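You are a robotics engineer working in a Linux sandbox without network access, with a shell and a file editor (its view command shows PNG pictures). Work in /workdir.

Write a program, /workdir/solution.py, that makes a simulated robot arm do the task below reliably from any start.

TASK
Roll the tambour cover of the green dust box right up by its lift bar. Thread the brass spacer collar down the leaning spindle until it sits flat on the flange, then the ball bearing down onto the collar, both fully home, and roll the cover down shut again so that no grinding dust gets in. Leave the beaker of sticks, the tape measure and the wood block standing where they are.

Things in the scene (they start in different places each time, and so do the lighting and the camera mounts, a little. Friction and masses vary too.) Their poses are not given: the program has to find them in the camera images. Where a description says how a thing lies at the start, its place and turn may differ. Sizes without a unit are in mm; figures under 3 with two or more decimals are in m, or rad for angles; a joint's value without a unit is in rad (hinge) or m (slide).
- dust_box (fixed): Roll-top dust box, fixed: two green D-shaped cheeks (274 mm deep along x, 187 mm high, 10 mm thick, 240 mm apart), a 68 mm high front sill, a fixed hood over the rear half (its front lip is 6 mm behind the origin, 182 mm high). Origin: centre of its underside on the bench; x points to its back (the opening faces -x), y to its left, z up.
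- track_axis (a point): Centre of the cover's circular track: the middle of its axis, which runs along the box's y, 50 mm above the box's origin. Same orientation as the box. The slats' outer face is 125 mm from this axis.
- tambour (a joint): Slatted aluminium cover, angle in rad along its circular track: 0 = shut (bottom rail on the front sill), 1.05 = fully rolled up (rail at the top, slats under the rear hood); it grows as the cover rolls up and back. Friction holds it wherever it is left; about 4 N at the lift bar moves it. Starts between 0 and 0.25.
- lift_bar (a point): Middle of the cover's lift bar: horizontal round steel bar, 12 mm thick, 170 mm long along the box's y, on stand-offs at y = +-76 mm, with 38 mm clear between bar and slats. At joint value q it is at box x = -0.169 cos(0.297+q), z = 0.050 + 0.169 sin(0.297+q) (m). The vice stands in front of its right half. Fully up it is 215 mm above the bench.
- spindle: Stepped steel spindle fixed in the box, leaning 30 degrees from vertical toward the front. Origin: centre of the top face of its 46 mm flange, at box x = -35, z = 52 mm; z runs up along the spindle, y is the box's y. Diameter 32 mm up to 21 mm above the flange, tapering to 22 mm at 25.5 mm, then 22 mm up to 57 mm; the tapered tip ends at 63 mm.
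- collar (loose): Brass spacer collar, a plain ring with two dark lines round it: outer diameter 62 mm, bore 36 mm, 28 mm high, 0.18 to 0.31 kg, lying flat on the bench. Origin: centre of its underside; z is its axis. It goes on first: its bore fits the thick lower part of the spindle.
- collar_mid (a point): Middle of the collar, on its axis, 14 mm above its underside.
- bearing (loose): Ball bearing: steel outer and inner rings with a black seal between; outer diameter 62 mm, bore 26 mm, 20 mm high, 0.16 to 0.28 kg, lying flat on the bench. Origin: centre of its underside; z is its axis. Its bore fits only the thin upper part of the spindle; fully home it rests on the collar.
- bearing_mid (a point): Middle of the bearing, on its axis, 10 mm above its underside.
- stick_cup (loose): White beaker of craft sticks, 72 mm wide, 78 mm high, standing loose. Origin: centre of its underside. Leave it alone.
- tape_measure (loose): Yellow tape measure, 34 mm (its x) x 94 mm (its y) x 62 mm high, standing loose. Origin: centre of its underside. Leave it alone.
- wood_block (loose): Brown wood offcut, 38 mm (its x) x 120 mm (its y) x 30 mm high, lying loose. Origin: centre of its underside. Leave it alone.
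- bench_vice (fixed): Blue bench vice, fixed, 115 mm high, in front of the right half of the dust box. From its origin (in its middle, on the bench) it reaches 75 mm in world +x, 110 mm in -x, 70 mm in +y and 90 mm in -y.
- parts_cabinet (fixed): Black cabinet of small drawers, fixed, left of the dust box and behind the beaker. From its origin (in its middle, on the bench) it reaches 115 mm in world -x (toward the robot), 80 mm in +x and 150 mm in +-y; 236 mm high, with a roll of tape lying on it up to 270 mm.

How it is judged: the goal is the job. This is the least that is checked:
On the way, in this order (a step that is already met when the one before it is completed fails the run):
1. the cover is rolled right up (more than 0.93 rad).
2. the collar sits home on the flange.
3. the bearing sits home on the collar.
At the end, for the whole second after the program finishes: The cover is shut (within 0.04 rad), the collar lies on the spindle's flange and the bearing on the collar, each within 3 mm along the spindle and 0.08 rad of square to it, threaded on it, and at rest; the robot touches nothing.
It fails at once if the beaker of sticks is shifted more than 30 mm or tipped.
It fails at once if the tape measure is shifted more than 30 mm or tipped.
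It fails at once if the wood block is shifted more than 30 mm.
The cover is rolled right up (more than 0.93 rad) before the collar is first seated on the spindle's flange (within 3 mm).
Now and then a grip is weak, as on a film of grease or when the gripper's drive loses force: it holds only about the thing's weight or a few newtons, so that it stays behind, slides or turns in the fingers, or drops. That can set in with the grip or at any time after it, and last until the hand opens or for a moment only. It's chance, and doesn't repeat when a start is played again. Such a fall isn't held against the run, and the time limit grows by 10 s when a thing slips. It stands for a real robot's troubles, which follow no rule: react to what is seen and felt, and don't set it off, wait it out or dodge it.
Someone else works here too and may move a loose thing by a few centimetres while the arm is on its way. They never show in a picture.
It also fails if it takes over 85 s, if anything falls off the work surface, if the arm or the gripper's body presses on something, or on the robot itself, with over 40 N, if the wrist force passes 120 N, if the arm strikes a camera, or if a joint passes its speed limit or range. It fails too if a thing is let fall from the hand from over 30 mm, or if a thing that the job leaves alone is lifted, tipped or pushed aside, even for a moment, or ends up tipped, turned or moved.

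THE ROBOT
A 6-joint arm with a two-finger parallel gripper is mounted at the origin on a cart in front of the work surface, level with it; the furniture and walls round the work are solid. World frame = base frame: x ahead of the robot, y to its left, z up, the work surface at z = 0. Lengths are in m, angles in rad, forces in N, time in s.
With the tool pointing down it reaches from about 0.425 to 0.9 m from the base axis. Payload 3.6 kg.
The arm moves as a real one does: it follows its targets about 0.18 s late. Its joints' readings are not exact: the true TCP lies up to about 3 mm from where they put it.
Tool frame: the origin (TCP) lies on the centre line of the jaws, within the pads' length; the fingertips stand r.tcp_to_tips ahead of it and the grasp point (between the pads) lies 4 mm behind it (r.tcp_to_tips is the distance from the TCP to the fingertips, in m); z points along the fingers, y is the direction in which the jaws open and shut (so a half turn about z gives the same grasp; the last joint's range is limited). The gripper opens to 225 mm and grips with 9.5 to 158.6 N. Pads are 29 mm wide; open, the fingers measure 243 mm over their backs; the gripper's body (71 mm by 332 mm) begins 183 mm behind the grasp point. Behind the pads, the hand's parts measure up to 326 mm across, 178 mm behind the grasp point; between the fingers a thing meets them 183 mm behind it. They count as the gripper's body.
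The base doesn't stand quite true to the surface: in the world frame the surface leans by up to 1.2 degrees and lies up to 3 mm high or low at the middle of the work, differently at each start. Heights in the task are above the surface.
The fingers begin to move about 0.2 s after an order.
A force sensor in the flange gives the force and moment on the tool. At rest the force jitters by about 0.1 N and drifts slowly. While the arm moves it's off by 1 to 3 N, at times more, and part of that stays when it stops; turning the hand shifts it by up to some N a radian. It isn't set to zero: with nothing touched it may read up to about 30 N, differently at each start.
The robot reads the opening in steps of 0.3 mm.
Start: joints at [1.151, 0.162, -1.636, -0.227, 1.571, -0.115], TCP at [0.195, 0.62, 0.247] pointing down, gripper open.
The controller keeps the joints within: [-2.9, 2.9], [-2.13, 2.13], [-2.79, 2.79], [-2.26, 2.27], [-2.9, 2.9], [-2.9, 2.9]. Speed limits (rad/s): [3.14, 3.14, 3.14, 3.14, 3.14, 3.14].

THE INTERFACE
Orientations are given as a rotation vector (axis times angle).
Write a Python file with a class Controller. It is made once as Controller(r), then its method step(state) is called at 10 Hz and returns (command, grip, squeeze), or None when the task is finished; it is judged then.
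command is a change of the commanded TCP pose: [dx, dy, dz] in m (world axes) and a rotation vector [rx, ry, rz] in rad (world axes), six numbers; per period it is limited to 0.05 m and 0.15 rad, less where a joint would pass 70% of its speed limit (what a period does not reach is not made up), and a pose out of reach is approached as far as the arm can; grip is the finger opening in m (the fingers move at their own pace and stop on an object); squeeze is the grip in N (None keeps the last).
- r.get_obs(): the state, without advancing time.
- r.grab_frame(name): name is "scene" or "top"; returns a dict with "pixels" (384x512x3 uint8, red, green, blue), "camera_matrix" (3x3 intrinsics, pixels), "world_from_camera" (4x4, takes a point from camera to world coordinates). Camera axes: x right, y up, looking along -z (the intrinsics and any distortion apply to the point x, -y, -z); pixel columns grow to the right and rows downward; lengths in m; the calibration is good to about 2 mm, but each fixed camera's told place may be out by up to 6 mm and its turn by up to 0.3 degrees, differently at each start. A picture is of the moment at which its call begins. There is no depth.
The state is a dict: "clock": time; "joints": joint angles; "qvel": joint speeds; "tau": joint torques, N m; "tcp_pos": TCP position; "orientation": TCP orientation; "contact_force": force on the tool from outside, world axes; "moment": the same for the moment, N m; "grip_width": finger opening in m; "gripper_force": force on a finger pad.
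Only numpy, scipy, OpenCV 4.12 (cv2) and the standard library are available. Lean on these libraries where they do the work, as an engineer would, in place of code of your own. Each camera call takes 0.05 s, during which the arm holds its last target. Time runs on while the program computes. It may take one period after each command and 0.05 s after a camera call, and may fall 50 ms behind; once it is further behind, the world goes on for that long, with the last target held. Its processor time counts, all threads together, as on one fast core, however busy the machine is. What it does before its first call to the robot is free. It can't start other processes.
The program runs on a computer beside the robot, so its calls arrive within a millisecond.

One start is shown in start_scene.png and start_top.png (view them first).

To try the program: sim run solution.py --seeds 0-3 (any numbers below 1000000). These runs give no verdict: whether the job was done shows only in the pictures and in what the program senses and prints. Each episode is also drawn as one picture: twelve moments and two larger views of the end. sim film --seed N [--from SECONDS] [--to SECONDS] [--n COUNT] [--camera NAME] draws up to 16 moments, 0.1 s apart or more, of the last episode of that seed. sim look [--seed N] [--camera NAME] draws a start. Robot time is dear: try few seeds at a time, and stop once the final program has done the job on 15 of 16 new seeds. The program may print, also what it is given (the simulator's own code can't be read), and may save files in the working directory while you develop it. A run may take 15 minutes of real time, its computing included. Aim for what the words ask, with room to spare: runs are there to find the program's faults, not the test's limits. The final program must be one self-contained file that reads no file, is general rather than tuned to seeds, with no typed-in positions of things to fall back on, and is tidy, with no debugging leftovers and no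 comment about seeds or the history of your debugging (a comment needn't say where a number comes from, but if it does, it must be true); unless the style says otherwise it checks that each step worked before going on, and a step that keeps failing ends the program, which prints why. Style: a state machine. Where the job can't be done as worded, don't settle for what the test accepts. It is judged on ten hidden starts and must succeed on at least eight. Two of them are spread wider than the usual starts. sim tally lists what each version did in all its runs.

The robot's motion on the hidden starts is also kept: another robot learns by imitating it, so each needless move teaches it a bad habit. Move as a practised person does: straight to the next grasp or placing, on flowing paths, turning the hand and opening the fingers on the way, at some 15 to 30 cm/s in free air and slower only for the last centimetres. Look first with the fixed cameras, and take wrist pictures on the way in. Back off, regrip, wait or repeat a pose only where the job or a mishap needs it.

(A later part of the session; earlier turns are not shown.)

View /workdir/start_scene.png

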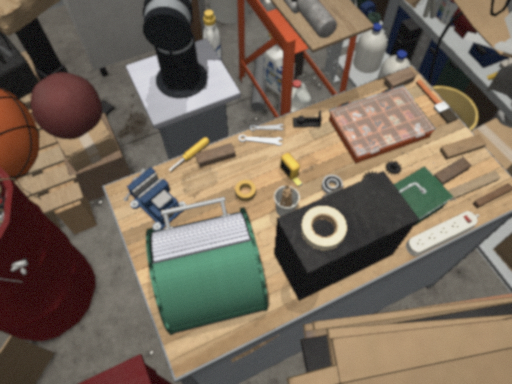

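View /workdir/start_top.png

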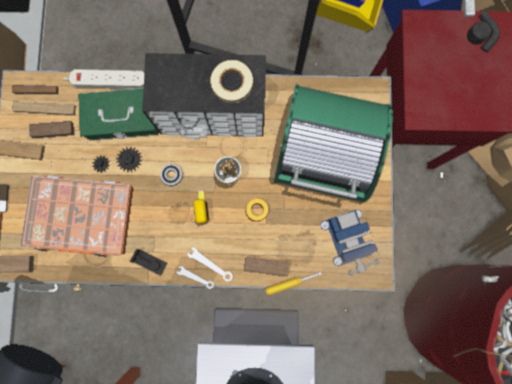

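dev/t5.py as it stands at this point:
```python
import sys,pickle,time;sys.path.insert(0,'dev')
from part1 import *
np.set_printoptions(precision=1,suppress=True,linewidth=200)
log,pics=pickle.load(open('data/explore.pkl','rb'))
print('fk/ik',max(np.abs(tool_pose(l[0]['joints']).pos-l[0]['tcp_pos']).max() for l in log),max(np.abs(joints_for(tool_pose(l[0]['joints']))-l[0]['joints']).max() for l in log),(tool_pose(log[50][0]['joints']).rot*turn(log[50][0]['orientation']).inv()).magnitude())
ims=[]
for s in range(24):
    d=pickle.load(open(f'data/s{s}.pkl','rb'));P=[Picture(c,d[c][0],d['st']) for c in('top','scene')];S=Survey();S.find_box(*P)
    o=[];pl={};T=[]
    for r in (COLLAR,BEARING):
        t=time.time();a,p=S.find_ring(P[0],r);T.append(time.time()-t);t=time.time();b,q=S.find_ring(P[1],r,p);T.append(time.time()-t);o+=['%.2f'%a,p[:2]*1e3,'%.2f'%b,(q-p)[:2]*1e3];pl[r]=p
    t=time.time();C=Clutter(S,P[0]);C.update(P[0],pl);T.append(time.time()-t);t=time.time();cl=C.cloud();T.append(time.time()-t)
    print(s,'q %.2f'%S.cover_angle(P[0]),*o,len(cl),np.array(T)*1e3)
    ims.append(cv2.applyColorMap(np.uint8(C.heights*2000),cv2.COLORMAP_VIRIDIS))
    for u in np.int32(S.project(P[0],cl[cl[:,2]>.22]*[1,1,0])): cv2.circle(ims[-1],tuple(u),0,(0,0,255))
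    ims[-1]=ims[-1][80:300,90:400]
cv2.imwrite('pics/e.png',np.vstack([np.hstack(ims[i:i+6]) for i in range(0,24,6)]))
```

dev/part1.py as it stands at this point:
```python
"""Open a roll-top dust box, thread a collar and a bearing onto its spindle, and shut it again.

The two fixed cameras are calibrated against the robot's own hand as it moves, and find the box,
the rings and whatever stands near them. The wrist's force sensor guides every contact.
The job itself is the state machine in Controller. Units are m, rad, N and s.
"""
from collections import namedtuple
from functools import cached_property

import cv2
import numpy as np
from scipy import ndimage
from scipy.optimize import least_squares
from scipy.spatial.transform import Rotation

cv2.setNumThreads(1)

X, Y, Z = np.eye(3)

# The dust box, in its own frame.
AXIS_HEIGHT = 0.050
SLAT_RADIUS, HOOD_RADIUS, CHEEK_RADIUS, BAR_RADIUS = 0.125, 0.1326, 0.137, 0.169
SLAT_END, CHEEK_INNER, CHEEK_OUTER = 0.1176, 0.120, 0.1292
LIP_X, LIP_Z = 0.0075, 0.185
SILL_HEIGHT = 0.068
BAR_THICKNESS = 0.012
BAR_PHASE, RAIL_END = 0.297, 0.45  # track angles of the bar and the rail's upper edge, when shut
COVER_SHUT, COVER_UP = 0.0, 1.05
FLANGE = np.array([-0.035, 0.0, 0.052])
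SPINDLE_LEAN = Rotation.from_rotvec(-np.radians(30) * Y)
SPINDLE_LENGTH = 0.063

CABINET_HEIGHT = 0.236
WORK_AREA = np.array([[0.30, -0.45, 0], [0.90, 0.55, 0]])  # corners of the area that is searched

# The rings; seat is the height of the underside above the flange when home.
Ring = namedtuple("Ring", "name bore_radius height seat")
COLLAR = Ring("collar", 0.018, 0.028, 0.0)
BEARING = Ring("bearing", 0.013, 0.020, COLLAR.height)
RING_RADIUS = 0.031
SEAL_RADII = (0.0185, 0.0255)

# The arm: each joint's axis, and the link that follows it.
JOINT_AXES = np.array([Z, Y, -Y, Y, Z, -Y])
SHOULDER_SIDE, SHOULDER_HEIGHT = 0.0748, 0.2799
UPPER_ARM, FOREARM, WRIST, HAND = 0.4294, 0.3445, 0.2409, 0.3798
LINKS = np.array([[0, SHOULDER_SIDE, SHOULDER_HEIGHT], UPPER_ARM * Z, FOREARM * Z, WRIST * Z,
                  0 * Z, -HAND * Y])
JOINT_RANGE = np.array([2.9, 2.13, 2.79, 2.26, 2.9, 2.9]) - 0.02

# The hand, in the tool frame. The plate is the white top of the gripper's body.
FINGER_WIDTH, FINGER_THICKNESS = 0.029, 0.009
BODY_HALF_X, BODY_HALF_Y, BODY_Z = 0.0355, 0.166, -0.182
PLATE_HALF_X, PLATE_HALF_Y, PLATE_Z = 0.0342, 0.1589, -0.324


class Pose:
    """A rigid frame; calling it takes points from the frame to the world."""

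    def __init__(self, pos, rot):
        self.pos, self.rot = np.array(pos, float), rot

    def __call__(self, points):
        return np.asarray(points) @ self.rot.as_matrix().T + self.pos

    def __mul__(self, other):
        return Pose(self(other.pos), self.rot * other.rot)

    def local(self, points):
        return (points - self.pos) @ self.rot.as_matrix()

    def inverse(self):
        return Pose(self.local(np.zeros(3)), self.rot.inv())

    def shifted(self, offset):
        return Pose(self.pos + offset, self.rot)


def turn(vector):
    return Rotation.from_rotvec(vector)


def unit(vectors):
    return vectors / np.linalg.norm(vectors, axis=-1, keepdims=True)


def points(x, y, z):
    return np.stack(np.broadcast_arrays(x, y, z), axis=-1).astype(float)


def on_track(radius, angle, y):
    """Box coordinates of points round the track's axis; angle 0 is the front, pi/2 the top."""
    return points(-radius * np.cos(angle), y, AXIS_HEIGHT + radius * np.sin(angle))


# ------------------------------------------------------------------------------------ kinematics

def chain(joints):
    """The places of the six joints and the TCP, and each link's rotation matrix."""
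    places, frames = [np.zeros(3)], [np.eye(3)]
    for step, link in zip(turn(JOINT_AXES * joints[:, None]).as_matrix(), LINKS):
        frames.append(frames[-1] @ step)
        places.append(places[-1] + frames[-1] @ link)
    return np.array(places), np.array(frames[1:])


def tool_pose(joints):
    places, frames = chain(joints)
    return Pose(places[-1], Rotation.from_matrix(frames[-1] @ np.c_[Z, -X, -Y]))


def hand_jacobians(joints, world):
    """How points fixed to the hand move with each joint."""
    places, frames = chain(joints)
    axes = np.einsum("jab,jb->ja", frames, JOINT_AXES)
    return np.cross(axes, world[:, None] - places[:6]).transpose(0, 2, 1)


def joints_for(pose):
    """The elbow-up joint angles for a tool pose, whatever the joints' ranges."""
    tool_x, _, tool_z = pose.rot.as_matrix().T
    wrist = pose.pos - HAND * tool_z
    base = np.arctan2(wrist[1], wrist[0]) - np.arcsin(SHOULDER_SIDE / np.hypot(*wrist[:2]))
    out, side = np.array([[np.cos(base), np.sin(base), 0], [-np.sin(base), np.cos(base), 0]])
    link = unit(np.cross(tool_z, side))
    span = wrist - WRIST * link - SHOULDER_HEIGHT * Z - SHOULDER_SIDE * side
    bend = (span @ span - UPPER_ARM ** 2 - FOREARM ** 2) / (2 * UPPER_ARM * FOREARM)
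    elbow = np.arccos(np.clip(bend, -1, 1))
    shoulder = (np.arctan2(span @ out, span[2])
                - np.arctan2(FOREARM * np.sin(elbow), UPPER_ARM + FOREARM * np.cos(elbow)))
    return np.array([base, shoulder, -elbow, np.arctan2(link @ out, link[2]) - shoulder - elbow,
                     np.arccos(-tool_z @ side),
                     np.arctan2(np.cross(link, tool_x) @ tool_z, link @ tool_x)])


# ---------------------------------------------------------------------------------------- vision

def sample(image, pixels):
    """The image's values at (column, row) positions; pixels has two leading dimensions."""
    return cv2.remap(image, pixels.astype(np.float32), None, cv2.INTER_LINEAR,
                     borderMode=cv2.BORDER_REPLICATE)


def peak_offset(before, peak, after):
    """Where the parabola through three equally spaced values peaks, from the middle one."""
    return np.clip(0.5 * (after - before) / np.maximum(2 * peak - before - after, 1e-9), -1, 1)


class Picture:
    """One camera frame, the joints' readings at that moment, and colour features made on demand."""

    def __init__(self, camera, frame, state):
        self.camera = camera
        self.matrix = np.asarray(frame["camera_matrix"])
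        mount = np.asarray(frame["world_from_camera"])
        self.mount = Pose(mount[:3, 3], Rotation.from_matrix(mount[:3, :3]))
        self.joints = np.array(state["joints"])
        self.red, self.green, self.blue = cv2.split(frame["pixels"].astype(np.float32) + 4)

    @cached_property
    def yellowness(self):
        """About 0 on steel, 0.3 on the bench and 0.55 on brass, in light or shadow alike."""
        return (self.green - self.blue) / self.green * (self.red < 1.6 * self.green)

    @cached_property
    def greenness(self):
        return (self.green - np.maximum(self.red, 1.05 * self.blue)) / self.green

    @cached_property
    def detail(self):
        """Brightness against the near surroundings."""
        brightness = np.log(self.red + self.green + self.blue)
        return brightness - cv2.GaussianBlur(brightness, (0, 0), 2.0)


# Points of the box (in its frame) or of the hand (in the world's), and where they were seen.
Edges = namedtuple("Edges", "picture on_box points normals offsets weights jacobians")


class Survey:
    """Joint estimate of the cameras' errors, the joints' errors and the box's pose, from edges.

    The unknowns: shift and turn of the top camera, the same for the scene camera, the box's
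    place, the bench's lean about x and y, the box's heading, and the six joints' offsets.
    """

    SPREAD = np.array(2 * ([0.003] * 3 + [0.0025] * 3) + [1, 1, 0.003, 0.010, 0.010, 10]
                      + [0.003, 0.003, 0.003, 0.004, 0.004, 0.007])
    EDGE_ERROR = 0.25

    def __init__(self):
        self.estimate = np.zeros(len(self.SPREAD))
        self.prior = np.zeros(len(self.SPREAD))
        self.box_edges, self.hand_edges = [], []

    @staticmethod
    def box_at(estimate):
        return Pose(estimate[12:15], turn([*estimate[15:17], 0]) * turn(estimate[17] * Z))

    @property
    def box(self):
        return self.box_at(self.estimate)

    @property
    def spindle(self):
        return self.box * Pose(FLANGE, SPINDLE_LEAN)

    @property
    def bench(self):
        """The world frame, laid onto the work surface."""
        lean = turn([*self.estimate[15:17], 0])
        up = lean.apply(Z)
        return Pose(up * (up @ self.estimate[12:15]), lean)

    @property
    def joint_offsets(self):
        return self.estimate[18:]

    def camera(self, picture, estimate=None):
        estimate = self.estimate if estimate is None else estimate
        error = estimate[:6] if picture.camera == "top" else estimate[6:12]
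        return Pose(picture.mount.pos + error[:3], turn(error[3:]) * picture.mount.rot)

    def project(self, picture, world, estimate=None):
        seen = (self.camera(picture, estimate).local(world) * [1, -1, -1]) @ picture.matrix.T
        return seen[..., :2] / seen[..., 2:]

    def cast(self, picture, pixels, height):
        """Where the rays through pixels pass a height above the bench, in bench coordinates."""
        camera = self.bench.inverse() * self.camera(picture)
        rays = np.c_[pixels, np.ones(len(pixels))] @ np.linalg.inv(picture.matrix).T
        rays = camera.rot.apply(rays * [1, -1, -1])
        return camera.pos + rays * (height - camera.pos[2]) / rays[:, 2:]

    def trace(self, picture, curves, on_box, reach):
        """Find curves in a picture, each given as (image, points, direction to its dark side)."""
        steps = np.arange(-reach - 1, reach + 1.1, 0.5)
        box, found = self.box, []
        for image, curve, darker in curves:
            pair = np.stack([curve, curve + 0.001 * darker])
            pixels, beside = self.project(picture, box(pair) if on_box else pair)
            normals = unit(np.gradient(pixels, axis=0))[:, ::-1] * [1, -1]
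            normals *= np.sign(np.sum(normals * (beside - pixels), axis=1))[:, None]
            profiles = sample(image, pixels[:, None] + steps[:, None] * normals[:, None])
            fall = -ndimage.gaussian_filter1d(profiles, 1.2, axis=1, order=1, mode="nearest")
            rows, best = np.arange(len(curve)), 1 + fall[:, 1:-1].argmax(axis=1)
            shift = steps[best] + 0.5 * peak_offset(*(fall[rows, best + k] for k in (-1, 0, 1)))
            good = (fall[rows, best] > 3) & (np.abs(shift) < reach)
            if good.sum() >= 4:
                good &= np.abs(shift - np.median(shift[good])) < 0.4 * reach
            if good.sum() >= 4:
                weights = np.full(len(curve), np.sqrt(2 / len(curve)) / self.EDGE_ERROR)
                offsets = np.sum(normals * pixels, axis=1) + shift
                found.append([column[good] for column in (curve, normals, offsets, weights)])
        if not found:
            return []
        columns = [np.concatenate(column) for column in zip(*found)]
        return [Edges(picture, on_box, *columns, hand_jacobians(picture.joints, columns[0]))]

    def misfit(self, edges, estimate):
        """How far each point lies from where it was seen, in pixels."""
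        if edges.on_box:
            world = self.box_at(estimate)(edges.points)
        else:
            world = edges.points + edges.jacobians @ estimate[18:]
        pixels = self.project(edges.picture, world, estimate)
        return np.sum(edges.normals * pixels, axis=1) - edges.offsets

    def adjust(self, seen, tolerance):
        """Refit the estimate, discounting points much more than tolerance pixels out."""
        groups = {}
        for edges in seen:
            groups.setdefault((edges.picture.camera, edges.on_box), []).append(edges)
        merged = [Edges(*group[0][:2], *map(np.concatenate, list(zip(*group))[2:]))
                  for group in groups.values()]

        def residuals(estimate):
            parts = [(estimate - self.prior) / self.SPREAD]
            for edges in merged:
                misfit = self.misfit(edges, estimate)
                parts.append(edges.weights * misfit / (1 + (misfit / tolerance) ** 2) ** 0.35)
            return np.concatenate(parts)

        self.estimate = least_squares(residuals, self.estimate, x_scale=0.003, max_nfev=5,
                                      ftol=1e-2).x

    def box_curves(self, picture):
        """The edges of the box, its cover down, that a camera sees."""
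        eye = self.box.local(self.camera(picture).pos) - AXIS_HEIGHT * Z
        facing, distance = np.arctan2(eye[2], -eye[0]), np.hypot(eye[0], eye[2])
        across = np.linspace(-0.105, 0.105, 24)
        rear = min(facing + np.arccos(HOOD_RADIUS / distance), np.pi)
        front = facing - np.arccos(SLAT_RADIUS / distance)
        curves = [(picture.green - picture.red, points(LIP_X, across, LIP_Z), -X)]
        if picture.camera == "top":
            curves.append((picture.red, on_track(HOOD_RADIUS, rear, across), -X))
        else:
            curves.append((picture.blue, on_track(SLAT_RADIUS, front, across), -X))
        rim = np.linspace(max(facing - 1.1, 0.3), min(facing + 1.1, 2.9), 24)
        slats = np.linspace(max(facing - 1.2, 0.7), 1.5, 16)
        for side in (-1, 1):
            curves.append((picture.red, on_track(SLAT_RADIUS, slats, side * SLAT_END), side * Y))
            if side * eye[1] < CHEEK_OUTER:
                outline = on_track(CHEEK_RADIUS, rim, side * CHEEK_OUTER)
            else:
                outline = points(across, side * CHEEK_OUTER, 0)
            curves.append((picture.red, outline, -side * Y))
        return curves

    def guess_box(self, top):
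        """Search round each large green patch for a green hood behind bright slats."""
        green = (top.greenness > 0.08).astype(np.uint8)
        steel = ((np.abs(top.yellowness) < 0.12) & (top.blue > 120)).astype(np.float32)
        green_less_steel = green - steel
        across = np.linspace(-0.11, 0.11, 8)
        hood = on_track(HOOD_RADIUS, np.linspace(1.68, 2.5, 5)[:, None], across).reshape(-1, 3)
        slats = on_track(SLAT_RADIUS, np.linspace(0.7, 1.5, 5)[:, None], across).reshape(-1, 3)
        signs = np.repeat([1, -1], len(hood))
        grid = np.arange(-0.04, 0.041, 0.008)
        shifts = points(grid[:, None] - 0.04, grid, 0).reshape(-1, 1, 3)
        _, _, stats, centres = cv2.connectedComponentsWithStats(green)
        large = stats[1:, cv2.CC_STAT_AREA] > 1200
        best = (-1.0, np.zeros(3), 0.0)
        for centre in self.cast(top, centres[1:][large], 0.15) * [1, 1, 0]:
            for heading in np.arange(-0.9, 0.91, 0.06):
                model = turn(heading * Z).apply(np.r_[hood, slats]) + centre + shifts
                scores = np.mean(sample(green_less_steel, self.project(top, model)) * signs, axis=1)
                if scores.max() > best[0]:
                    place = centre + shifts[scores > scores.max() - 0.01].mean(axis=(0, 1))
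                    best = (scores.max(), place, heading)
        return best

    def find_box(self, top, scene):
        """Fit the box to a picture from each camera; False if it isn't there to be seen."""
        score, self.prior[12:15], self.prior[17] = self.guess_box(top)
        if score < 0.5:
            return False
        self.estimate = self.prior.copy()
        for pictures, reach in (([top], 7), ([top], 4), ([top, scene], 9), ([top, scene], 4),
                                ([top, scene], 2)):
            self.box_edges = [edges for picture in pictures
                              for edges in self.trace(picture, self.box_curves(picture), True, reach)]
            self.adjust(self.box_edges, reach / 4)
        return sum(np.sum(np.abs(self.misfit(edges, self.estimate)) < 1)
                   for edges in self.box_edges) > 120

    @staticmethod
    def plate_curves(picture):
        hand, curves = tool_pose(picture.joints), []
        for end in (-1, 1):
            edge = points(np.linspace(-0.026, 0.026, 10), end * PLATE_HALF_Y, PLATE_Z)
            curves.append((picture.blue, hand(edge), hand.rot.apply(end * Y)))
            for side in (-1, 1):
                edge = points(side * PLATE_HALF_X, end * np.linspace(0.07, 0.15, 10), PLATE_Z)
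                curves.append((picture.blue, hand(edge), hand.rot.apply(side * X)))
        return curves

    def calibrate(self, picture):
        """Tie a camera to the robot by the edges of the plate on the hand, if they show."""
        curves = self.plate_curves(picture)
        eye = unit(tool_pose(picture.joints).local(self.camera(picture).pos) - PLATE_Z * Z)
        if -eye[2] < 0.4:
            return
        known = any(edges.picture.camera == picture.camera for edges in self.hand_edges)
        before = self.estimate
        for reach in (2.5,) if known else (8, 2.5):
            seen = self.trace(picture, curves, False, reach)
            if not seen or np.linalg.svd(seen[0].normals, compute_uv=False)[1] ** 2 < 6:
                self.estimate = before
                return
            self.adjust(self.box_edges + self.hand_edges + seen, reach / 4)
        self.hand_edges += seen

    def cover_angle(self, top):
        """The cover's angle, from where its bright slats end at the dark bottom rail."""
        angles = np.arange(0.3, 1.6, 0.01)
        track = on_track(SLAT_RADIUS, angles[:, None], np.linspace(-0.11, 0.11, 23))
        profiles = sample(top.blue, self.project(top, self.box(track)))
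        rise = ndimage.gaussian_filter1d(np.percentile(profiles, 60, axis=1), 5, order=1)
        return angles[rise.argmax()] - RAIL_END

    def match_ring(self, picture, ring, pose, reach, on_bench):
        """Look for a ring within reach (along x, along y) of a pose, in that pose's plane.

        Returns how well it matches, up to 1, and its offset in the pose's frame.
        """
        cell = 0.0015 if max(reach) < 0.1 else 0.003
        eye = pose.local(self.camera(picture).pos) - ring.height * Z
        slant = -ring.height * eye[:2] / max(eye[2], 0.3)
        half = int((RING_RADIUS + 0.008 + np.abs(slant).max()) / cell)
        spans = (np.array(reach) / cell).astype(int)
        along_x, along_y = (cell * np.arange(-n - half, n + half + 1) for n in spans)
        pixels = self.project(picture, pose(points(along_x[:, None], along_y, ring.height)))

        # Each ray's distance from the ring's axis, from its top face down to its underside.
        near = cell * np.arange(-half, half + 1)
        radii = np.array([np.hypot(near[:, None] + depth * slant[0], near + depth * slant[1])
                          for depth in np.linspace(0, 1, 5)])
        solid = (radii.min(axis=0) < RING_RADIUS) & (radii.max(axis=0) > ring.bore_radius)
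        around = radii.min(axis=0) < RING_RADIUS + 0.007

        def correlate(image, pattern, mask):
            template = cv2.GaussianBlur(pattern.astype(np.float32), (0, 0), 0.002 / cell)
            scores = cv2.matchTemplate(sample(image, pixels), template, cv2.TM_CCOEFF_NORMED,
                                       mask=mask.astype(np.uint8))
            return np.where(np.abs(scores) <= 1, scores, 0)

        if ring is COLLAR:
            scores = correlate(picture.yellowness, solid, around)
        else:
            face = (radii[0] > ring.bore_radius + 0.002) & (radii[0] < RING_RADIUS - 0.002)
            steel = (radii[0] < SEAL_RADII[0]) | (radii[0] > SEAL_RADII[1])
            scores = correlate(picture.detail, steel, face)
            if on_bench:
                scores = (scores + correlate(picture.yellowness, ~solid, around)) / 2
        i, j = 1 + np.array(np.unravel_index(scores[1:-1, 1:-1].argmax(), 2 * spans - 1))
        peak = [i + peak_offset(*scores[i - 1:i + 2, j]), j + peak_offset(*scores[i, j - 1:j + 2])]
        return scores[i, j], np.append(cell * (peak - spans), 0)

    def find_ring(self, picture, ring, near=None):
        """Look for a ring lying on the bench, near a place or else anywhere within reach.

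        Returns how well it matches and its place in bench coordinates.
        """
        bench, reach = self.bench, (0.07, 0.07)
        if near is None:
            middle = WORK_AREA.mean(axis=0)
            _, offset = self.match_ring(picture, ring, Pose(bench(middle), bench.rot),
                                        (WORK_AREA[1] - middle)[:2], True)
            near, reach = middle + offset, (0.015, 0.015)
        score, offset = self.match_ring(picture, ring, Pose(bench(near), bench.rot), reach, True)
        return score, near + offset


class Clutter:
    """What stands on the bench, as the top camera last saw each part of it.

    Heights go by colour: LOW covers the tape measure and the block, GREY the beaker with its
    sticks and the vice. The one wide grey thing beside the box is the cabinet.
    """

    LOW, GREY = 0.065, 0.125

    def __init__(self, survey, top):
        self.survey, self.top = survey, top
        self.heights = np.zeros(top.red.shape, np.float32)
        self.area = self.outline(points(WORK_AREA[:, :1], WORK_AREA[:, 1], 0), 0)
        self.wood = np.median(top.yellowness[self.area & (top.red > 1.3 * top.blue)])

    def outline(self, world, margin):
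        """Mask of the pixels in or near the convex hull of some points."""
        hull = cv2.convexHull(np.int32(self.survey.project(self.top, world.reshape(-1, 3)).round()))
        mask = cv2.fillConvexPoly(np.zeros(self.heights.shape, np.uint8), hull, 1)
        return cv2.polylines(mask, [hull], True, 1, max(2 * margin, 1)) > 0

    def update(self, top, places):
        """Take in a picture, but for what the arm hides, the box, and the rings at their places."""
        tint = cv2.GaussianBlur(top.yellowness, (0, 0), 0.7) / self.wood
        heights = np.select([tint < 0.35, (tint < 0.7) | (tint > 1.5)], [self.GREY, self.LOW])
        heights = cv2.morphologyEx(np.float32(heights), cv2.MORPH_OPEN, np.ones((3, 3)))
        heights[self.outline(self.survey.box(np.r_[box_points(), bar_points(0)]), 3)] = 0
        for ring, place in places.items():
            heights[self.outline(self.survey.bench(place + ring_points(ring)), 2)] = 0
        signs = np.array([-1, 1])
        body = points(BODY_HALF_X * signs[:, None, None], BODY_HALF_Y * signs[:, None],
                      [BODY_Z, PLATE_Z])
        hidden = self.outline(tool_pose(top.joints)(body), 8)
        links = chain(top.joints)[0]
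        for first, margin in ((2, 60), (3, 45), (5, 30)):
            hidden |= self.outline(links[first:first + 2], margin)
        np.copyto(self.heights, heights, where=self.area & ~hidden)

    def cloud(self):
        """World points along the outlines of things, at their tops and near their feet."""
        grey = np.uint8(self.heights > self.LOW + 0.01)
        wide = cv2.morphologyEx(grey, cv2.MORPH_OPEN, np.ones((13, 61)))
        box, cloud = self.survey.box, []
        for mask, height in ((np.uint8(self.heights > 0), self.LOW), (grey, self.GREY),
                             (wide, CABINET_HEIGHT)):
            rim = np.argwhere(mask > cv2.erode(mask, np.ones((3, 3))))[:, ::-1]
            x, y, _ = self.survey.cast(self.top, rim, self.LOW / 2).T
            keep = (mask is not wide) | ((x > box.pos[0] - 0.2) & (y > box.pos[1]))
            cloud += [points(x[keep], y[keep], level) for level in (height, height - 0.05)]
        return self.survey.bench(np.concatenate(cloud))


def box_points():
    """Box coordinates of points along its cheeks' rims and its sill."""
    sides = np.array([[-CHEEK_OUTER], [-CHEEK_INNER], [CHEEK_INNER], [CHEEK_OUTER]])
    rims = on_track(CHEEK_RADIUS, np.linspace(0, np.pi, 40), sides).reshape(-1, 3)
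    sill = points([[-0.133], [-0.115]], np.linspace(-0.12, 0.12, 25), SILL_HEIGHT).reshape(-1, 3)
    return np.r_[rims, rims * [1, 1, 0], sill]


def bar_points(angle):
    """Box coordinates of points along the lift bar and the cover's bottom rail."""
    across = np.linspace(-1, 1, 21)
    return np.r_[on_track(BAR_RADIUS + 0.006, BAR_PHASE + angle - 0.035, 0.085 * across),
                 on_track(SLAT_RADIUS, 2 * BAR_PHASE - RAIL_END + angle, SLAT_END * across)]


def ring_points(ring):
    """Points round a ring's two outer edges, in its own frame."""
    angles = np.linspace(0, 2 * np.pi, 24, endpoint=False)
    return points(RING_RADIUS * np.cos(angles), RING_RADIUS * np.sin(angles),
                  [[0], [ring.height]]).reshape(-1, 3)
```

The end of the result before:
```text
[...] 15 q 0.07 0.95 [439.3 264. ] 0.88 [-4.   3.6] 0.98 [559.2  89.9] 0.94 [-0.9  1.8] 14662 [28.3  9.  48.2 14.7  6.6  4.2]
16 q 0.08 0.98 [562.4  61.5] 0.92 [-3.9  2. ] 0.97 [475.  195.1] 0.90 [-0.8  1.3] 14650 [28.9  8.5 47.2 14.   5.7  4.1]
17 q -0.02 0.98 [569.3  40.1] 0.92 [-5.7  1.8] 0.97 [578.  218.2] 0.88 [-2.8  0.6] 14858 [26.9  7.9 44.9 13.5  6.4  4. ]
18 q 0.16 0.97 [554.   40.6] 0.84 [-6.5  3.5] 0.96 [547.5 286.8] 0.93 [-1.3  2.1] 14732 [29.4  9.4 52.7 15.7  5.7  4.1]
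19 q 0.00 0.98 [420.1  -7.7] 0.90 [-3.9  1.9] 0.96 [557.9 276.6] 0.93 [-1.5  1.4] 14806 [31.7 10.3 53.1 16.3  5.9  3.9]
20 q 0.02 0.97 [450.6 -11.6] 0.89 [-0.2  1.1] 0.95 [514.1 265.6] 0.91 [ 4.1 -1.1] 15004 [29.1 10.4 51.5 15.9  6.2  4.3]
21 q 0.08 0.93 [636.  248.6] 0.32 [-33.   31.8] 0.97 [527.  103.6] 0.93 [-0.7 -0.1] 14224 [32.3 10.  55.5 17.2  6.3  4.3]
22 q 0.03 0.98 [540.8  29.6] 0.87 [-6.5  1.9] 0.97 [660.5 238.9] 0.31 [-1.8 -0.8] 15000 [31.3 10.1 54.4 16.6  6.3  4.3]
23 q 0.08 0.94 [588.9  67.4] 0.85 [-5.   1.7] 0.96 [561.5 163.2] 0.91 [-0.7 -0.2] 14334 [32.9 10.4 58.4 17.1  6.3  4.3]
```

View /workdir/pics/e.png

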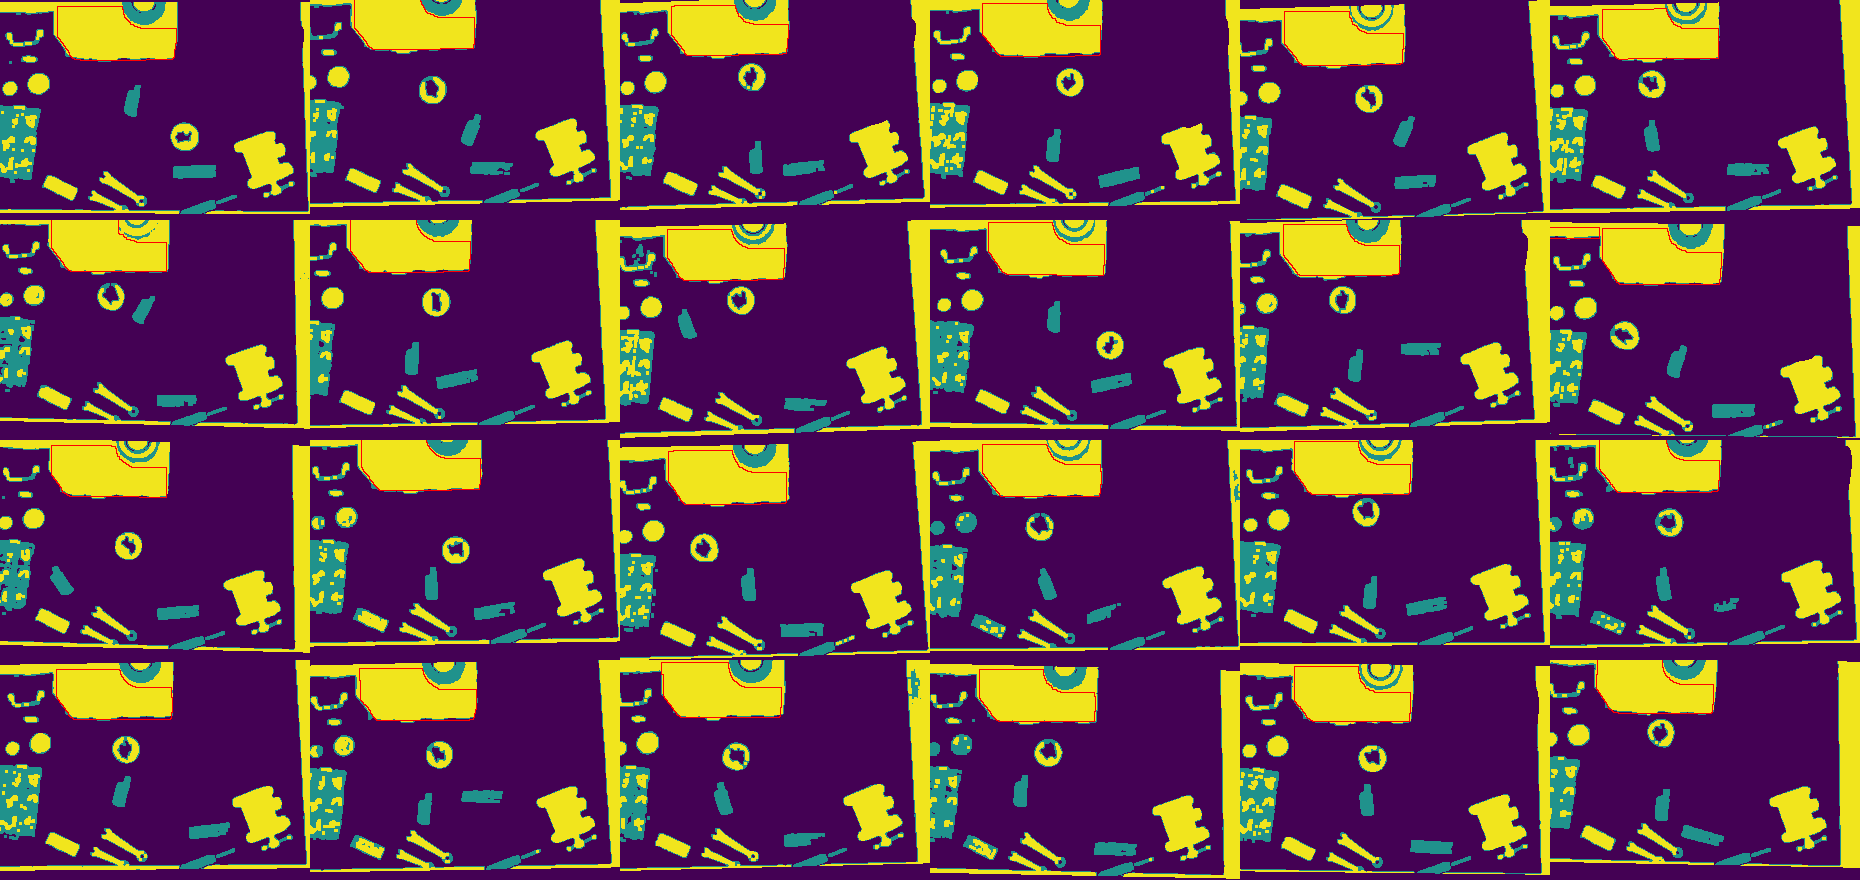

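```bash
cd /workdir; python3 - <<'E'
s=open('dev/part1.py').read()
def rep(a,b):
    global s
    assert s.count(a)==1,a
    s=s.replace(a,b)
rep("BAR_PHASE, RAIL_END = 0.297, 0.45  # track angles of the bar and the rail's upper edge, when shut","RAIL_START, BAR_PHASE, RAIL_END = 0.144, 0.297, 0.385  # track angles when the cover is shut")
rep("2 * BAR_PHASE - RAIL_END + angle","RAIL_START + angle")
rep('''    @cached_property
    def greenness''','''    @cached_property
    def brownness(self):
        return (self.red + self.blue - 2 * self.green) / self.green

    @cached_property
    def greenness''')
rep("""        self.wood = np.median(top.yellowness[self.area & (top.red > 1.3 * top.blue)])
""","""        bench = self.area & (top.red > 1.3 * top.blue)
        self.bench_yellowness = np.median(top.yellowness[bench])
        self.bench_brownness = np.median(top.brownness[bench])
""")
rep("""/ self.wood
        heights = np.select([tint < 0.35, (tint < 0.7) | (tint > 1.5)], [self.GREY, self.LOW])""","""/ self.bench_yellowness
        brown = cv2.GaussianBlur(top.brownness, (0, 0), 1.0) > self.bench_brownness + 0.04
        heights = np.select([tint < 0.35, (tint < 0.7) | (tint > 1.5) | (brown & (tint < 0.9))],
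                            [self.GREY, self.LOW])""")
rep("""            scores = correlate(picture.yellowness, solid, around)""","""            # The outer wall is dim, so the bench's colour bleeds into it.
            brass = np.where(radii[0] < RING_RADIUS, 1.0, 0.4) * solid
            scores = correlate(picture.yellowness, brass, around)""")
rep("""np.ones((3, 3))))[:, ::-1]""","""np.ones((3, 3))))
            rim = rim[rim.sum(axis=1) % 2 == 0, ::-1]""")
rep("[[0.30, -0.45, 0], [0.90, 0.55, 0]]","[[0.30, -0.45, 0], [0.88, 0.55, 0]]")
open('dev/part1.py','w').write(s)
E
OMP_NUM_THREADS=1 python3 dev/t5.py | cut -c1-100 | head -14
cat > dev/part2.py <<'E'


# -------------------------------------------------------------------------------------- planning

PERIOD = 0.1
FREE_SPEED, NEAR_SPEED, TOUCH_SPEED = 0.28, 0.12, 0.02
ACCELERATION = 0.7
TURN_LEVER = 0.22  # a radian of the hand's turn counts as this much travel
DOWN = turn(np.pi * X)
BAR_GRIP = turn(-np.radians(20) * Y) * turn(np.pi / 2 * Z) * DOWN
BAR_OPENING, BAR_DEPTH = 0.034, 0.008
BAR_SQUEEZE, RING_SQUEEZE = 15.0, 35.0
TIP_GAP = 0.005  # between the fingertips and the underside of a ring that they hold

# A pose to pass, the speed limit on the way to it, and how far from it the corner is cut.
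Via = namedtuple("Via", "pose speed rounding", defaults=(FREE_SPEED, 0.0))
Grasp = namedtuple("Grasp", "yaw tilt opening")


class Path:
    """A timed path through vias with rounded corners, within the speed and acceleration limits."""

    def __init__(self, start, vias, first_speed=0.0, last_speed=0.0):
        knots = np.array([self.flatten(pose) for pose in [start] + [via.pose for via in vias]])
        legs = np.diff(knots, axis=0)
        lengths = self.length(legs)
        blend = np.linspace(0, 1, 17)[1:, None]
        pieces, limits = [knots[:1]], [[first_speed]]
        for i, via in enumerate(vias):
            corner = enter = leave = knots[i + 1]
            if i + 1 < len(vias):
                room = self.length(corner - pieces[-1][-1])
                enter = corner - legs[i] * min(via.rounding, room) / lengths[i]
                leave = corner + legs[i + 1] * min(via.rounding / lengths[i + 1], 0.6)
            pieces.append(pieces[-1][-1] * (1 - blend) + enter * blend)
            pieces.append(corner + (enter - corner) * (1 - blend) ** 2 + (leave - corner) * blend ** 2)
            limits.append([via.speed] * 2 * len(blend))
        samples, limits = np.concatenate(pieces), np.concatenate(limits)
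        distinct = np.r_[True, self.length(np.diff(samples, axis=0)) > 1e-7]
        distinct[:3] = True
        self.samples, speeds = samples[distinct], limits[distinct]

        moves = np.diff(self.samples, axis=0)
        steps = self.length(moves)
        bends = 2 * self.length(np.diff(moves / steps[:, None], axis=0)) / (steps[1:] + steps[:-1])
        speeds[1:-1] = np.minimum(speeds[1:-1], np.sqrt(1.5 * ACCELERATION / bends))
        speeds[-1] = last_speed
        gain = 2 * ACCELERATION * np.r_[0, np.cumsum(steps)]
        squares = np.minimum(np.minimum.accumulate(speeds ** 2 - gain) + gain,
                             np.minimum.accumulate((speeds ** 2 + gain)[::-1])[::-1] - gain)
        speeds = np.sqrt(np.maximum(squares, 1e-6))
        self.times = np.r_[0, np.cumsum(2 * steps / (speeds[1:] + speeds[:-1]))]

    @staticmethod
    def flatten(pose):
        return np.r_[pose.pos, TURN_LEVER * (pose.rot * DOWN).as_rotvec()]

    @staticmethod
    def length(moves):
        return np.linalg.norm(moves.reshape(*moves.shape[:-1], 2, 3), axis=-1).max(axis=-1) + 1e-9

    def at(self, time):
        flat = np.array([np.interp(time, self.times, column) for column in self.samples.T])
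        return Pose(flat[:3], turn(flat[3:] / TURN_LEVER) * DOWN)


def limited(vector, size):
    return vector * min(1.0, size / max(np.linalg.norm(vector), 1e-12))


def backed(pose, distance):
    """The pose drawn back along the fingers."""
    return Pose(pose(-distance * Z), pose.rot)


def grasp_pose(grasp):
    """The tool's pose in the frame of the ring that it takes."""
    rot = turn(grasp.yaw * Z) * turn(-grasp.tilt * Y) * DOWN
    return Pose((0.008 + TIP_GAP + FINGER_WIDTH / 2 * np.sin(grasp.tilt)) * Z, rot)


def choose_grasp(ring_pose, cloud, yaws):
    """The grasp that keeps the hand clear of a cloud with least turning from and to two yaws.

    Returns it and its clearance.
    """
    cloud = ring_pose.local(cloud)
    distance = np.hypot(cloud[:, 0], cloud[:, 1])
    near = cloud[(distance > RING_RADIUS + 0.003) & (distance < 0.13)]
    tall = cloud[(cloud[:, 2] > 0.15) & (distance < 0.25)]
    openings = 2 * RING_RADIUS + np.array([0.012, 0.020, 0.030, 0.040])

    def gap(*excess):
        squares = sum(np.maximum(part, 0) ** 2 for part in excess)
        return np.sqrt(squares.min(axis=-1, initial=1.0))

    options = []
    for tilt in (0.0, 0.13, 0.26):
        for yaw in np.arange(-1.6, 1.61, 0.08):
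            pose = grasp_pose(Grasp(yaw, tilt, 0))
            x, y, z = pose.local(tall).T
            body = gap(abs(x) - BODY_HALF_X, abs(y) - BODY_HALF_Y, z - BODY_Z) - 0.01
            x, y, _ = pose.local(near).T
            fingers = gap(abs(x) - FINGER_WIDTH / 2, abs(y) - openings[:, None] / 2 - FINGER_THICKNESS)
            turning = np.abs(yaw - np.array(yaws))
            for opening, clear in zip(openings, np.minimum(fingers, body)):
                cost = (2e4 * max(0.02 - clear, 0) ** 2 + 2e3 * (openings[-1] - opening) ** 2
                        + 0.3 * turning.sum() + 0.15 * turning[1] + 5 * tilt)
                options.append((cost, Grasp(yaw, tilt, opening), clear))
        if min(options)[0] < 1.2:
            break
    return min(options)[1:]


def crossing_height(low, other, cloud):
    """How far to back a low pose so that the straight way between it and another clears a cloud."""
    way = (other.pos - low.pos)[:2]
    share = np.clip((cloud - low.pos)[:, :2] @ way / (way @ way + 1e-9), 0, 1)
    aside = np.linalg.norm((cloud - low.pos)[:, :2] - share[:, None] * way, axis=1)
    near = cloud[aside < 0.065]
    shares = np.linspace(0, 0.9, 19)[:, None]
    for height in np.arange(0.09, 0.26, 0.01):
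        line = backed(low, height).pos * (1 - shares) + other.pos * shares
        apart = line[:, None] - near
        if not np.any((np.hypot(apart[..., 0], apart[..., 1]) < 0.065) & (apart[..., 2] < 0.045)):
            break
    return height


# --------------------------------------------------------------------------------- state machine

class GiveUp(Exception):
    """A step has failed too often, or can't be done."""


class Controller:
    """The job as a state machine.

    Each state is a method that yields once per control period and returns the next state:

        look -> reach_bar -> grip_bar -> roll_cover                      (up)
             -> reach_ring -> grip_ring -> carry -> thread -> release    (collar, then bearing)
             -> reach_bar -> grip_bar -> roll_cover -> leave             (down)

    A mishap leads to search, press_home or put_back, and from there back into the sequence.
    """

    def __init__(self, robot):
        self.robot = robot
        self.survey = Survey()
        self.clutter = None
        self.sensed = None
        self.activity = self.look()

        self.target = None             # where the tool is to be, in truth
        self.sent = None               # the last pose commanded, as the joints' readings count it
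        self.offsets = np.zeros(6)     # the joint offsets by which those two differ
        self.speed = 0.0
        self.opening, self.squeeze = BAR_OPENING, BAR_SQUEEZE
        self.forces = []
        self.force_zero = np.zeros(3)

        self.cover, self.cover_goal = None, COVER_UP
        self.bar_y = 0.0
        self.rings = [COLLAR, BEARING]  # still to be fitted
        self.places = {}               # of the rings on the bench, in bench coordinates
        self.grasp = None
        self.held = None               # the ring's pose in the tool frame
        self.spindle_shift = np.zeros(3)  # what touch adds to the spindle's place, in its frame
        self.way_out = []              # vias by which the next move has to begin
        self.failures = {}

    def step(self, state):
        self.sensed = state
        self.forces = self.forces[-2:] + [np.array(state["contact_force"])]
        if self.target is None:
            self.target = self.sent = tool_pose(np.array(state["joints"]))
        while True:
            try:
                next(self.activity)
                return self.command(), self.opening, self.squeeze
            except StopIteration as transition:
                if transition.value is None:
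                    print("Done: the collar and the bearing are home and the cover is shut.")
                    return None
                self.activity = transition.value()
            except GiveUp as reason:
                print(f"Stopped: {reason}.")
                return None

    def command(self):
        pose = tool_pose(np.clip(joints_for(self.target) - self.offsets, -JOINT_RANGE, JOINT_RANGE))
        move = limited(pose.pos - self.sent.pos, 0.049)
        spin = limited((pose.rot * self.sent.rot.inv()).as_rotvec(), 0.149)
        self.sent = Pose(self.sent.pos + move, turn(spin) * self.sent.rot)
        return np.r_[move, spin]

    def mishap(self, what, allowed=3):
        self.failures[what] = self.failures.get(what, 0) + 1
        if self.failures[what] > allowed:
            raise GiveUp(f"{what}, {self.failures[what]} times")
        print(f"{self.sensed['clock']:.1f} s: {what}")

    # Sensing

    @property
    def ring(self):
        return self.rings[0]

    @property
    def hand(self):
        return tool_pose(self.sensed["joints"] + self.offsets)

    @property
    def force(self):
        return self.forces[-1] - self.force_zero

    def zero_force(self):
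        self.force_zero = np.mean(self.forces, axis=0)

    def holds(self, width):
        return abs(self.sensed["grip_width"] - width) < 0.003

    def picture(self, camera):
        state = self.robot.get_obs()
        return Picture(camera, self.robot.grab_frame(camera), state)

    def calibrate(self, picture):
        """Add a picture to the survey if it shows the hand in a new pose."""
        if all(np.abs(edges.picture.joints - picture.joints).max() > 0.25
               for edges in self.survey.hand_edges if edges.picture.camera == picture.camera):
            self.survey.calibrate(picture)

    def obstacles(self, but=None):
        """Points on everything that the hand has to keep clear of."""
        rings = [self.survey.bench(place + ring_points(ring))
                 for ring, place in self.places.items() if ring is not but]
        box = self.survey.box(np.r_[box_points(), bar_points(self.cover)])
        return np.concatenate([self.clutter.cloud(), box] + rings)

    # Moving

    def glide(self, vias, goal=None, last_speed=0.0):
        """Move through vias, yielding the time left. goal() may correct the end on the way."""
        path = Path(self.target, self.way_out + vias, self.speed, last_speed)
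        self.way_out = []
        time, clock, correction = 0.0, self.robot.get_obs()["clock"] - PERIOD, np.zeros(3)
        while time < path.times[-1]:
            now = self.sensed["clock"]
            lapse, clock = np.clip(now - clock, PERIOD, 1.5 * PERIOD), now
            here, there = path.at(time), path.at(time + lapse)
            load = max(1.0, np.linalg.norm(there.pos - here.pos) / 0.044,
                       (there.rot * here.rot.inv()).magnitude() / 0.14,
                       np.abs(joints_for(there) - joints_for(here)).max() / 0.17)
            time += lapse / load
            there = path.at(time)
            if goal:
                correction += limited(goal().pos - vias[-1].pose.pos - correction, 0.004)
            self.offsets += limited(self.survey.joint_offsets - self.offsets, 0.002)
            self.target = there.shifted(correction)
            self.speed = Path.length(Path.flatten(there) - Path.flatten(here)) / lapse
            yield path.times[-1] - time
        self.speed = 0.0

    def give_way(self, force):
        """The move by which the hand yields to a sideways force in one period."""
        return limited(4e-5 * (force - limited(force, 1.5)), 0.001)

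    def close_fingers(self, squeeze):
        self.opening, self.squeeze = 0.0, squeeze
        widths = []
        while len(widths) < 5 or (widths[-2] - widths[-1] > 0.0007 and len(widths) < 20):
            jaws = self.target.rot.apply(Y)
            self.target = self.target.shifted(self.give_way(jaws * (jaws @ self.force)))
            yield
            widths.append(self.sensed["grip_width"])

    def open_fingers(self, opening):
        enough = min(opening - 0.002, self.sensed["grip_width"] + 0.003)
        self.opening = opening
        for _ in range(15):
            yield
            if self.sensed["grip_width"] > enough:
                return
        raise GiveUp("the fingers don't open")

    def bar_pose(self, angle):
        at_bar = Pose(on_track(BAR_RADIUS, BAR_PHASE + angle, self.bar_y), BAR_GRIP)
        return backed(self.survey.box * at_bar, -BAR_DEPTH)

    def angle_of(self, pose):
        """The cover's angle when the hand holds its bar at a pose."""
        x, _, z = self.survey.box.local(backed(pose, BAR_DEPTH).pos)
        return np.arctan2(z - AXIS_HEIGHT, -x) - BAR_PHASE

    def pick_pose(self):
        bench = self.survey.bench
        return Pose(bench(self.places[self.ring]), bench.rot) * grasp_pose(self.grasp)

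    def spindle_pose(self, height):
        """The tool's pose that holds the ring on the spindle's axis, a height above the flange."""
        spindle = self.survey.spindle
        return Pose(spindle(self.spindle_shift + height * Z), spindle.rot) * self.held.inverse()

    def on_spindle(self, pose):
        """The held ring's place in the spindle's frame, for a tool pose."""
        return self.survey.spindle.local(pose(self.held.pos)) - self.spindle_shift

    # States

    def look(self):
        """Find the box, its cover, the rings and the clutter."""
        top, scene = self.picture("top"), self.picture("scene")
        if not self.survey.find_box(top, scene):
            self.mishap("the dust box was not found")
            yield
            return self.look
        self.cover = np.clip(self.survey.cover_angle(top), COVER_SHUT, COVER_UP)
        for ring in self.rings:
            score, self.places[ring] = self.survey.find_ring(top, ring)
            if score < GOOD_MATCH:
                self.mishap(f"the {ring.name} was not found")
                yield
                return self.look
        self.clutter = Clutter(self.survey, top)
        self.clutter.update(top, self.places)
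        return self.reach_bar

    def reach_bar(self):
        """Bring the open fingers round the lift bar, calibrating the cameras on the way."""
        grip = self.bar_pose(self.cover)
        vias = [Via(backed(grip, 0.09 if self.rings else 0.06), FREE_SPEED, 0.06),
                Via(backed(grip, 0.03)), Via(grip, 0.08)]
        cameras = cycle(["top", None, "scene", None])
        for left in self.glide(vias, lambda: self.bar_pose(self.cover)):
            if left < 1.6:
                self.opening = BAR_OPENING
            camera = next(cameras)
            if camera and self.rings and left < 2.6:
                self.calibrate(self.picture(camera))
            if left > 0.5:
                self.zero_force()
            yield
        return self.grip_bar

    def grip_bar(self):
        yield from self.close_fingers(BAR_SQUEEZE)
        if self.holds(BAR_THICKNESS):
            return self.roll_cover
        raise GiveUp("bar missed")

    def roll_cover(self):
        """Take the bar round its track until the cover meets its stop."""
        box, sense = self.survey.box, 1 if self.cover_goal == COVER_UP else -1
        angle, speed = self.angle_of(self.target), 0.0
        slack = self.target.pos - self.bar_pose(angle).pos
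        while True:
            outward = box.rot.apply(on_track(1, BAR_PHASE + angle, 0) - AXIS_HEIGHT * Z)
            onward = sense * np.cross(box.rot.apply(Y), outward)
            left = sense * (self.cover_goal - angle) * BAR_RADIUS
            resistance = -self.force @ onward
            if resistance > (11 if left < 0.008 else 40) or left < -0.012:
                break
            speed = min(speed + ACCELERATION * PERIOD / 2, 0.15, max(4 * (left - 0.002), TOUCH_SPEED))
            angle += sense * speed * PERIOD / BAR_RADIUS
            slack += self.give_way(outward * (outward @ self.force))
            self.target = Pose(self.bar_pose(angle).pos + slack, self.target.rot)
            yield
        self.cover = self.angle_of(self.hand)
        self.target = self.target.shifted(onward * (onward @ (self.hand.pos - self.target.pos)))
        yield from self.open_fingers(BAR_OPENING)
        self.way_out = [Via(backed(self.target, 0.045), FREE_SPEED, 0.02)]
        return self.reach_ring if self.rings else self.leave

    def reach_ring(self):
        """Bring the open fingers round the ring, watching in case it is moved."""
        ring, bench = self.ring, self.survey.bench
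        planned, cloud = self.places[ring], self.obstacles(ring)
        start = self.way_out[-1].pose if self.way_out else self.target
        yaws = [np.arctan2(*rot.apply(X)[1::-1]) for rot in (start.rot, self.survey.box.rot)]
        self.grasp, clearance = choose_grasp(Pose(bench(planned), bench.rot), cloud, yaws)
        if clearance <= 0:
            raise GiveUp(f"there is no room for the fingers beside the {ring.name}")
        pick = self.pick_pose()
        above = backed(pick, crossing_height(pick, start, cloud))
        vias = [Via(above, FREE_SPEED, 0.05), Via(backed(pick, 0.035)), Via(pick, 0.07)]
        cameras = cycle(["top", "scene"])
        for left in self.glide(vias, self.pick_pose):
            if left < 2.0:
                self.opening = self.grasp.opening
            picture = self.picture(next(cameras))
            self.calibrate(picture)
            score, place = self.survey.find_ring(picture, ring, self.places[ring])
            if score > 0.88 and picture.camera == "top":
                self.places[ring] = place
            if left > 0.6:
                self.zero_force()
            yield
        return self.grip_ring

    def grip_ring(self):
        yield from self.close_fingers(RING_SQUEEZE)
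        if not self.holds(2 * RING_RADIUS):
            raise GiveUp("ring missed")
        self.held = grasp_pose(self.grasp._replace(yaw=0.0)).inverse()
        return self.carry

    def carry(self):
        """Take the ring over the clutter and onto the spindle's axis, just short of its tip."""
        gate, entry = self.spindle_pose(GATE_HEIGHT), SPINDLE_LENGTH + 0.004
        lift = backed(self.target, crossing_height(self.target, gate, self.obstacles(self.ring)))
        vias = [Via(lift, FREE_SPEED, 0.05), Via(gate, FREE_SPEED, 0.04),
                Via(self.spindle_pose(entry), NEAR_SPEED)]
        cameras = cycle(["top", "scene"])
        for left in self.glide(vias, lambda: self.spindle_pose(entry), TOUCH_SPEED):
            self.calibrate(self.picture(next(cameras)))
            yield
        return self.thread

    def thread(self):
        """Feel the ring down the spindle until it is stopped."""
        axis = self.survey.spindle.rot.apply(Z)
        self.zero_force()
        for _ in range(60):
            height = self.on_spindle(self.target)[2] - self.ring.seat
            push = self.force @ axis
            if push > 10 or height < -0.008:
                break
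            sideways = self.give_way(self.force - push * axis)
            self.target = self.target.shifted(sideways - TOUCH_SPEED * PERIOD * axis)
            yield
        self.target = self.target.shifted(axis * (axis @ (self.hand.pos - self.target.pos)))
        return self.release

    def release(self):
        yield from self.open_fingers(2 * RING_RADIUS + 0.018)
        self.way_out = [Via(self.spindle_pose(GATE_HEIGHT), FREE_SPEED, 0.04)]
        del self.places[self.rings.pop(0)]
        if self.rings:
            return self.reach_ring
        self.cover_goal = COVER_SHUT
        return self.reach_bar

    def leave(self):
        self.way_out = []
        yield from self.glide([Via(backed(self.target, 0.08))])
        self.picture("top"); self.picture("scene")
E
cat dev/part1.py dev/part2.py > solution.py; sed -i 's/^from functools import cached_property/&\nfrom itertools import cycle/; s/^TIP_GAP = .*/&\nGATE_HEIGHT = 0.155  # where the hand joins and leaves the spindle'"'"'s axis, above the flange\nGOOD_MATCH = 0.7/' solution.py
cat > dev/wrap.txt <<'E'

import pickle as _pk, time as _tm
_C=Controller
class Controller(_C):
    def __init__(s,r): s._log=[];s._pics=[];s._fn='/workdir/data/run_%d.pkl'%_tm.time_ns();_C.__init__(s,r)
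    def picture(s,c):
        st=s.robot.get_obs();f=s.robot.grab_frame(c)
        s._pics.append((s.activity.__name__,c,st,f,s.survey.estimate.copy(),len(s.rings),None if s.held is None else (s.held.pos.copy(),s.held.rot.as_rotvec())))
        return Picture(c,f,st)
    def step(s,st):
        t=_tm.process_time()
        try: o=_C.step(s,st)
        except Exception:
            import traceback;print(traceback.format_exc());o=None
        if o is not None and 'fault' in globals(): o=fault(s,o)
        s._log.append(dict(st=st,state=s.activity.__name__,tp=s.target.pos.copy(),tr=s.target.rot.as_rotvec(),sent=s.sent.pos.copy(),f=s.force,off=s.offsets.copy(),est=s.survey.estimate.copy(),cpu=_tm.process_time()-t,n=len(s.rings),
            sp=None if s.held is None else (s.on_spindle(s.target),s.on_spindle(s.hand)),q=s.angle_of(s.hand),cover=s.cover,grasp=None if s.grasp is None else tuple(s.grasp),places={k.name:v.copy() for k,v in s.places.items()},open=s.opening,held=None if s.held is None else s.held.pos.copy()))
        if o is None: _pk.dump((s._log,s._pics),open(s._fn,'wb'));print(s._fn)
        return o
E
cat > dev/run.sh <<'E'
#!/bin/bash
cd /workdir; cat solution.py dev/wrap.txt $2 > dev/logged.py; sim run dev/logged.py --seeds $1 > dev/last.log
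python3 - <<'P'
import re,os
t=open('/workdir/dev/last.log').read()
for b in re.split(r'(?m)^(?=seed \d+:)',t):
    m=re.search(r'/workdir/data/run_\d+.pkl',b)
    if m: os.rename(m[0],'/workdir/data/r%s.pkl'%re.match(r'seed (\d+)',b)[1])
print(re.sub(r' *(/workdir/data/run_\d+.pkl|printed:)\n| \(forces smoothed[^)]*\)','',t))
P
E
cat > dev/show.py <<'E'
import sys,pickle,numpy as np
np.set_printoptions(precision=1,suppress=True,linewidth=220,floatmode='fixed',sign=' ')
log,pics=pickle.load(open(f'/workdir/data/r{sys.argv[1]}.pkl','rb'));sel=sys.argv[2].split(',') if len(sys.argv)>2 else [];prev=None
t0,t1=map(float,sys.argv[3:5]) if len(sys.argv)>3 else (0,999)
for l in log:
    st=l['st']
    if (l['state']!=prev or l['state'] in sel or 'all' in sel) and t0<=st['clock']<=t1:
        print('%.2f %-10s'%(st['clock'],l['state']),l['tp']*1e3,'err',(st['tcp_pos']-l['sent'])*1e3,'F',l['f'],'w %.1f g %.0f cpu %.0f'%(st['grip_width']*1e3,st['gripper_force'],l['cpu']*1e3),*(['q %.3f/%.3f'%(l['q'],l['cover'])] if 'bar' in l['state'] or 'cover' in l['state'] or l['sp'] is None else [l['sp'][0]*1e3,l['sp'][1]*1e3]))
    prev=l['state']
E
chmod +x dev/run.sh; time dev/run.sh 8; python3 dev/show.py 8 all
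```

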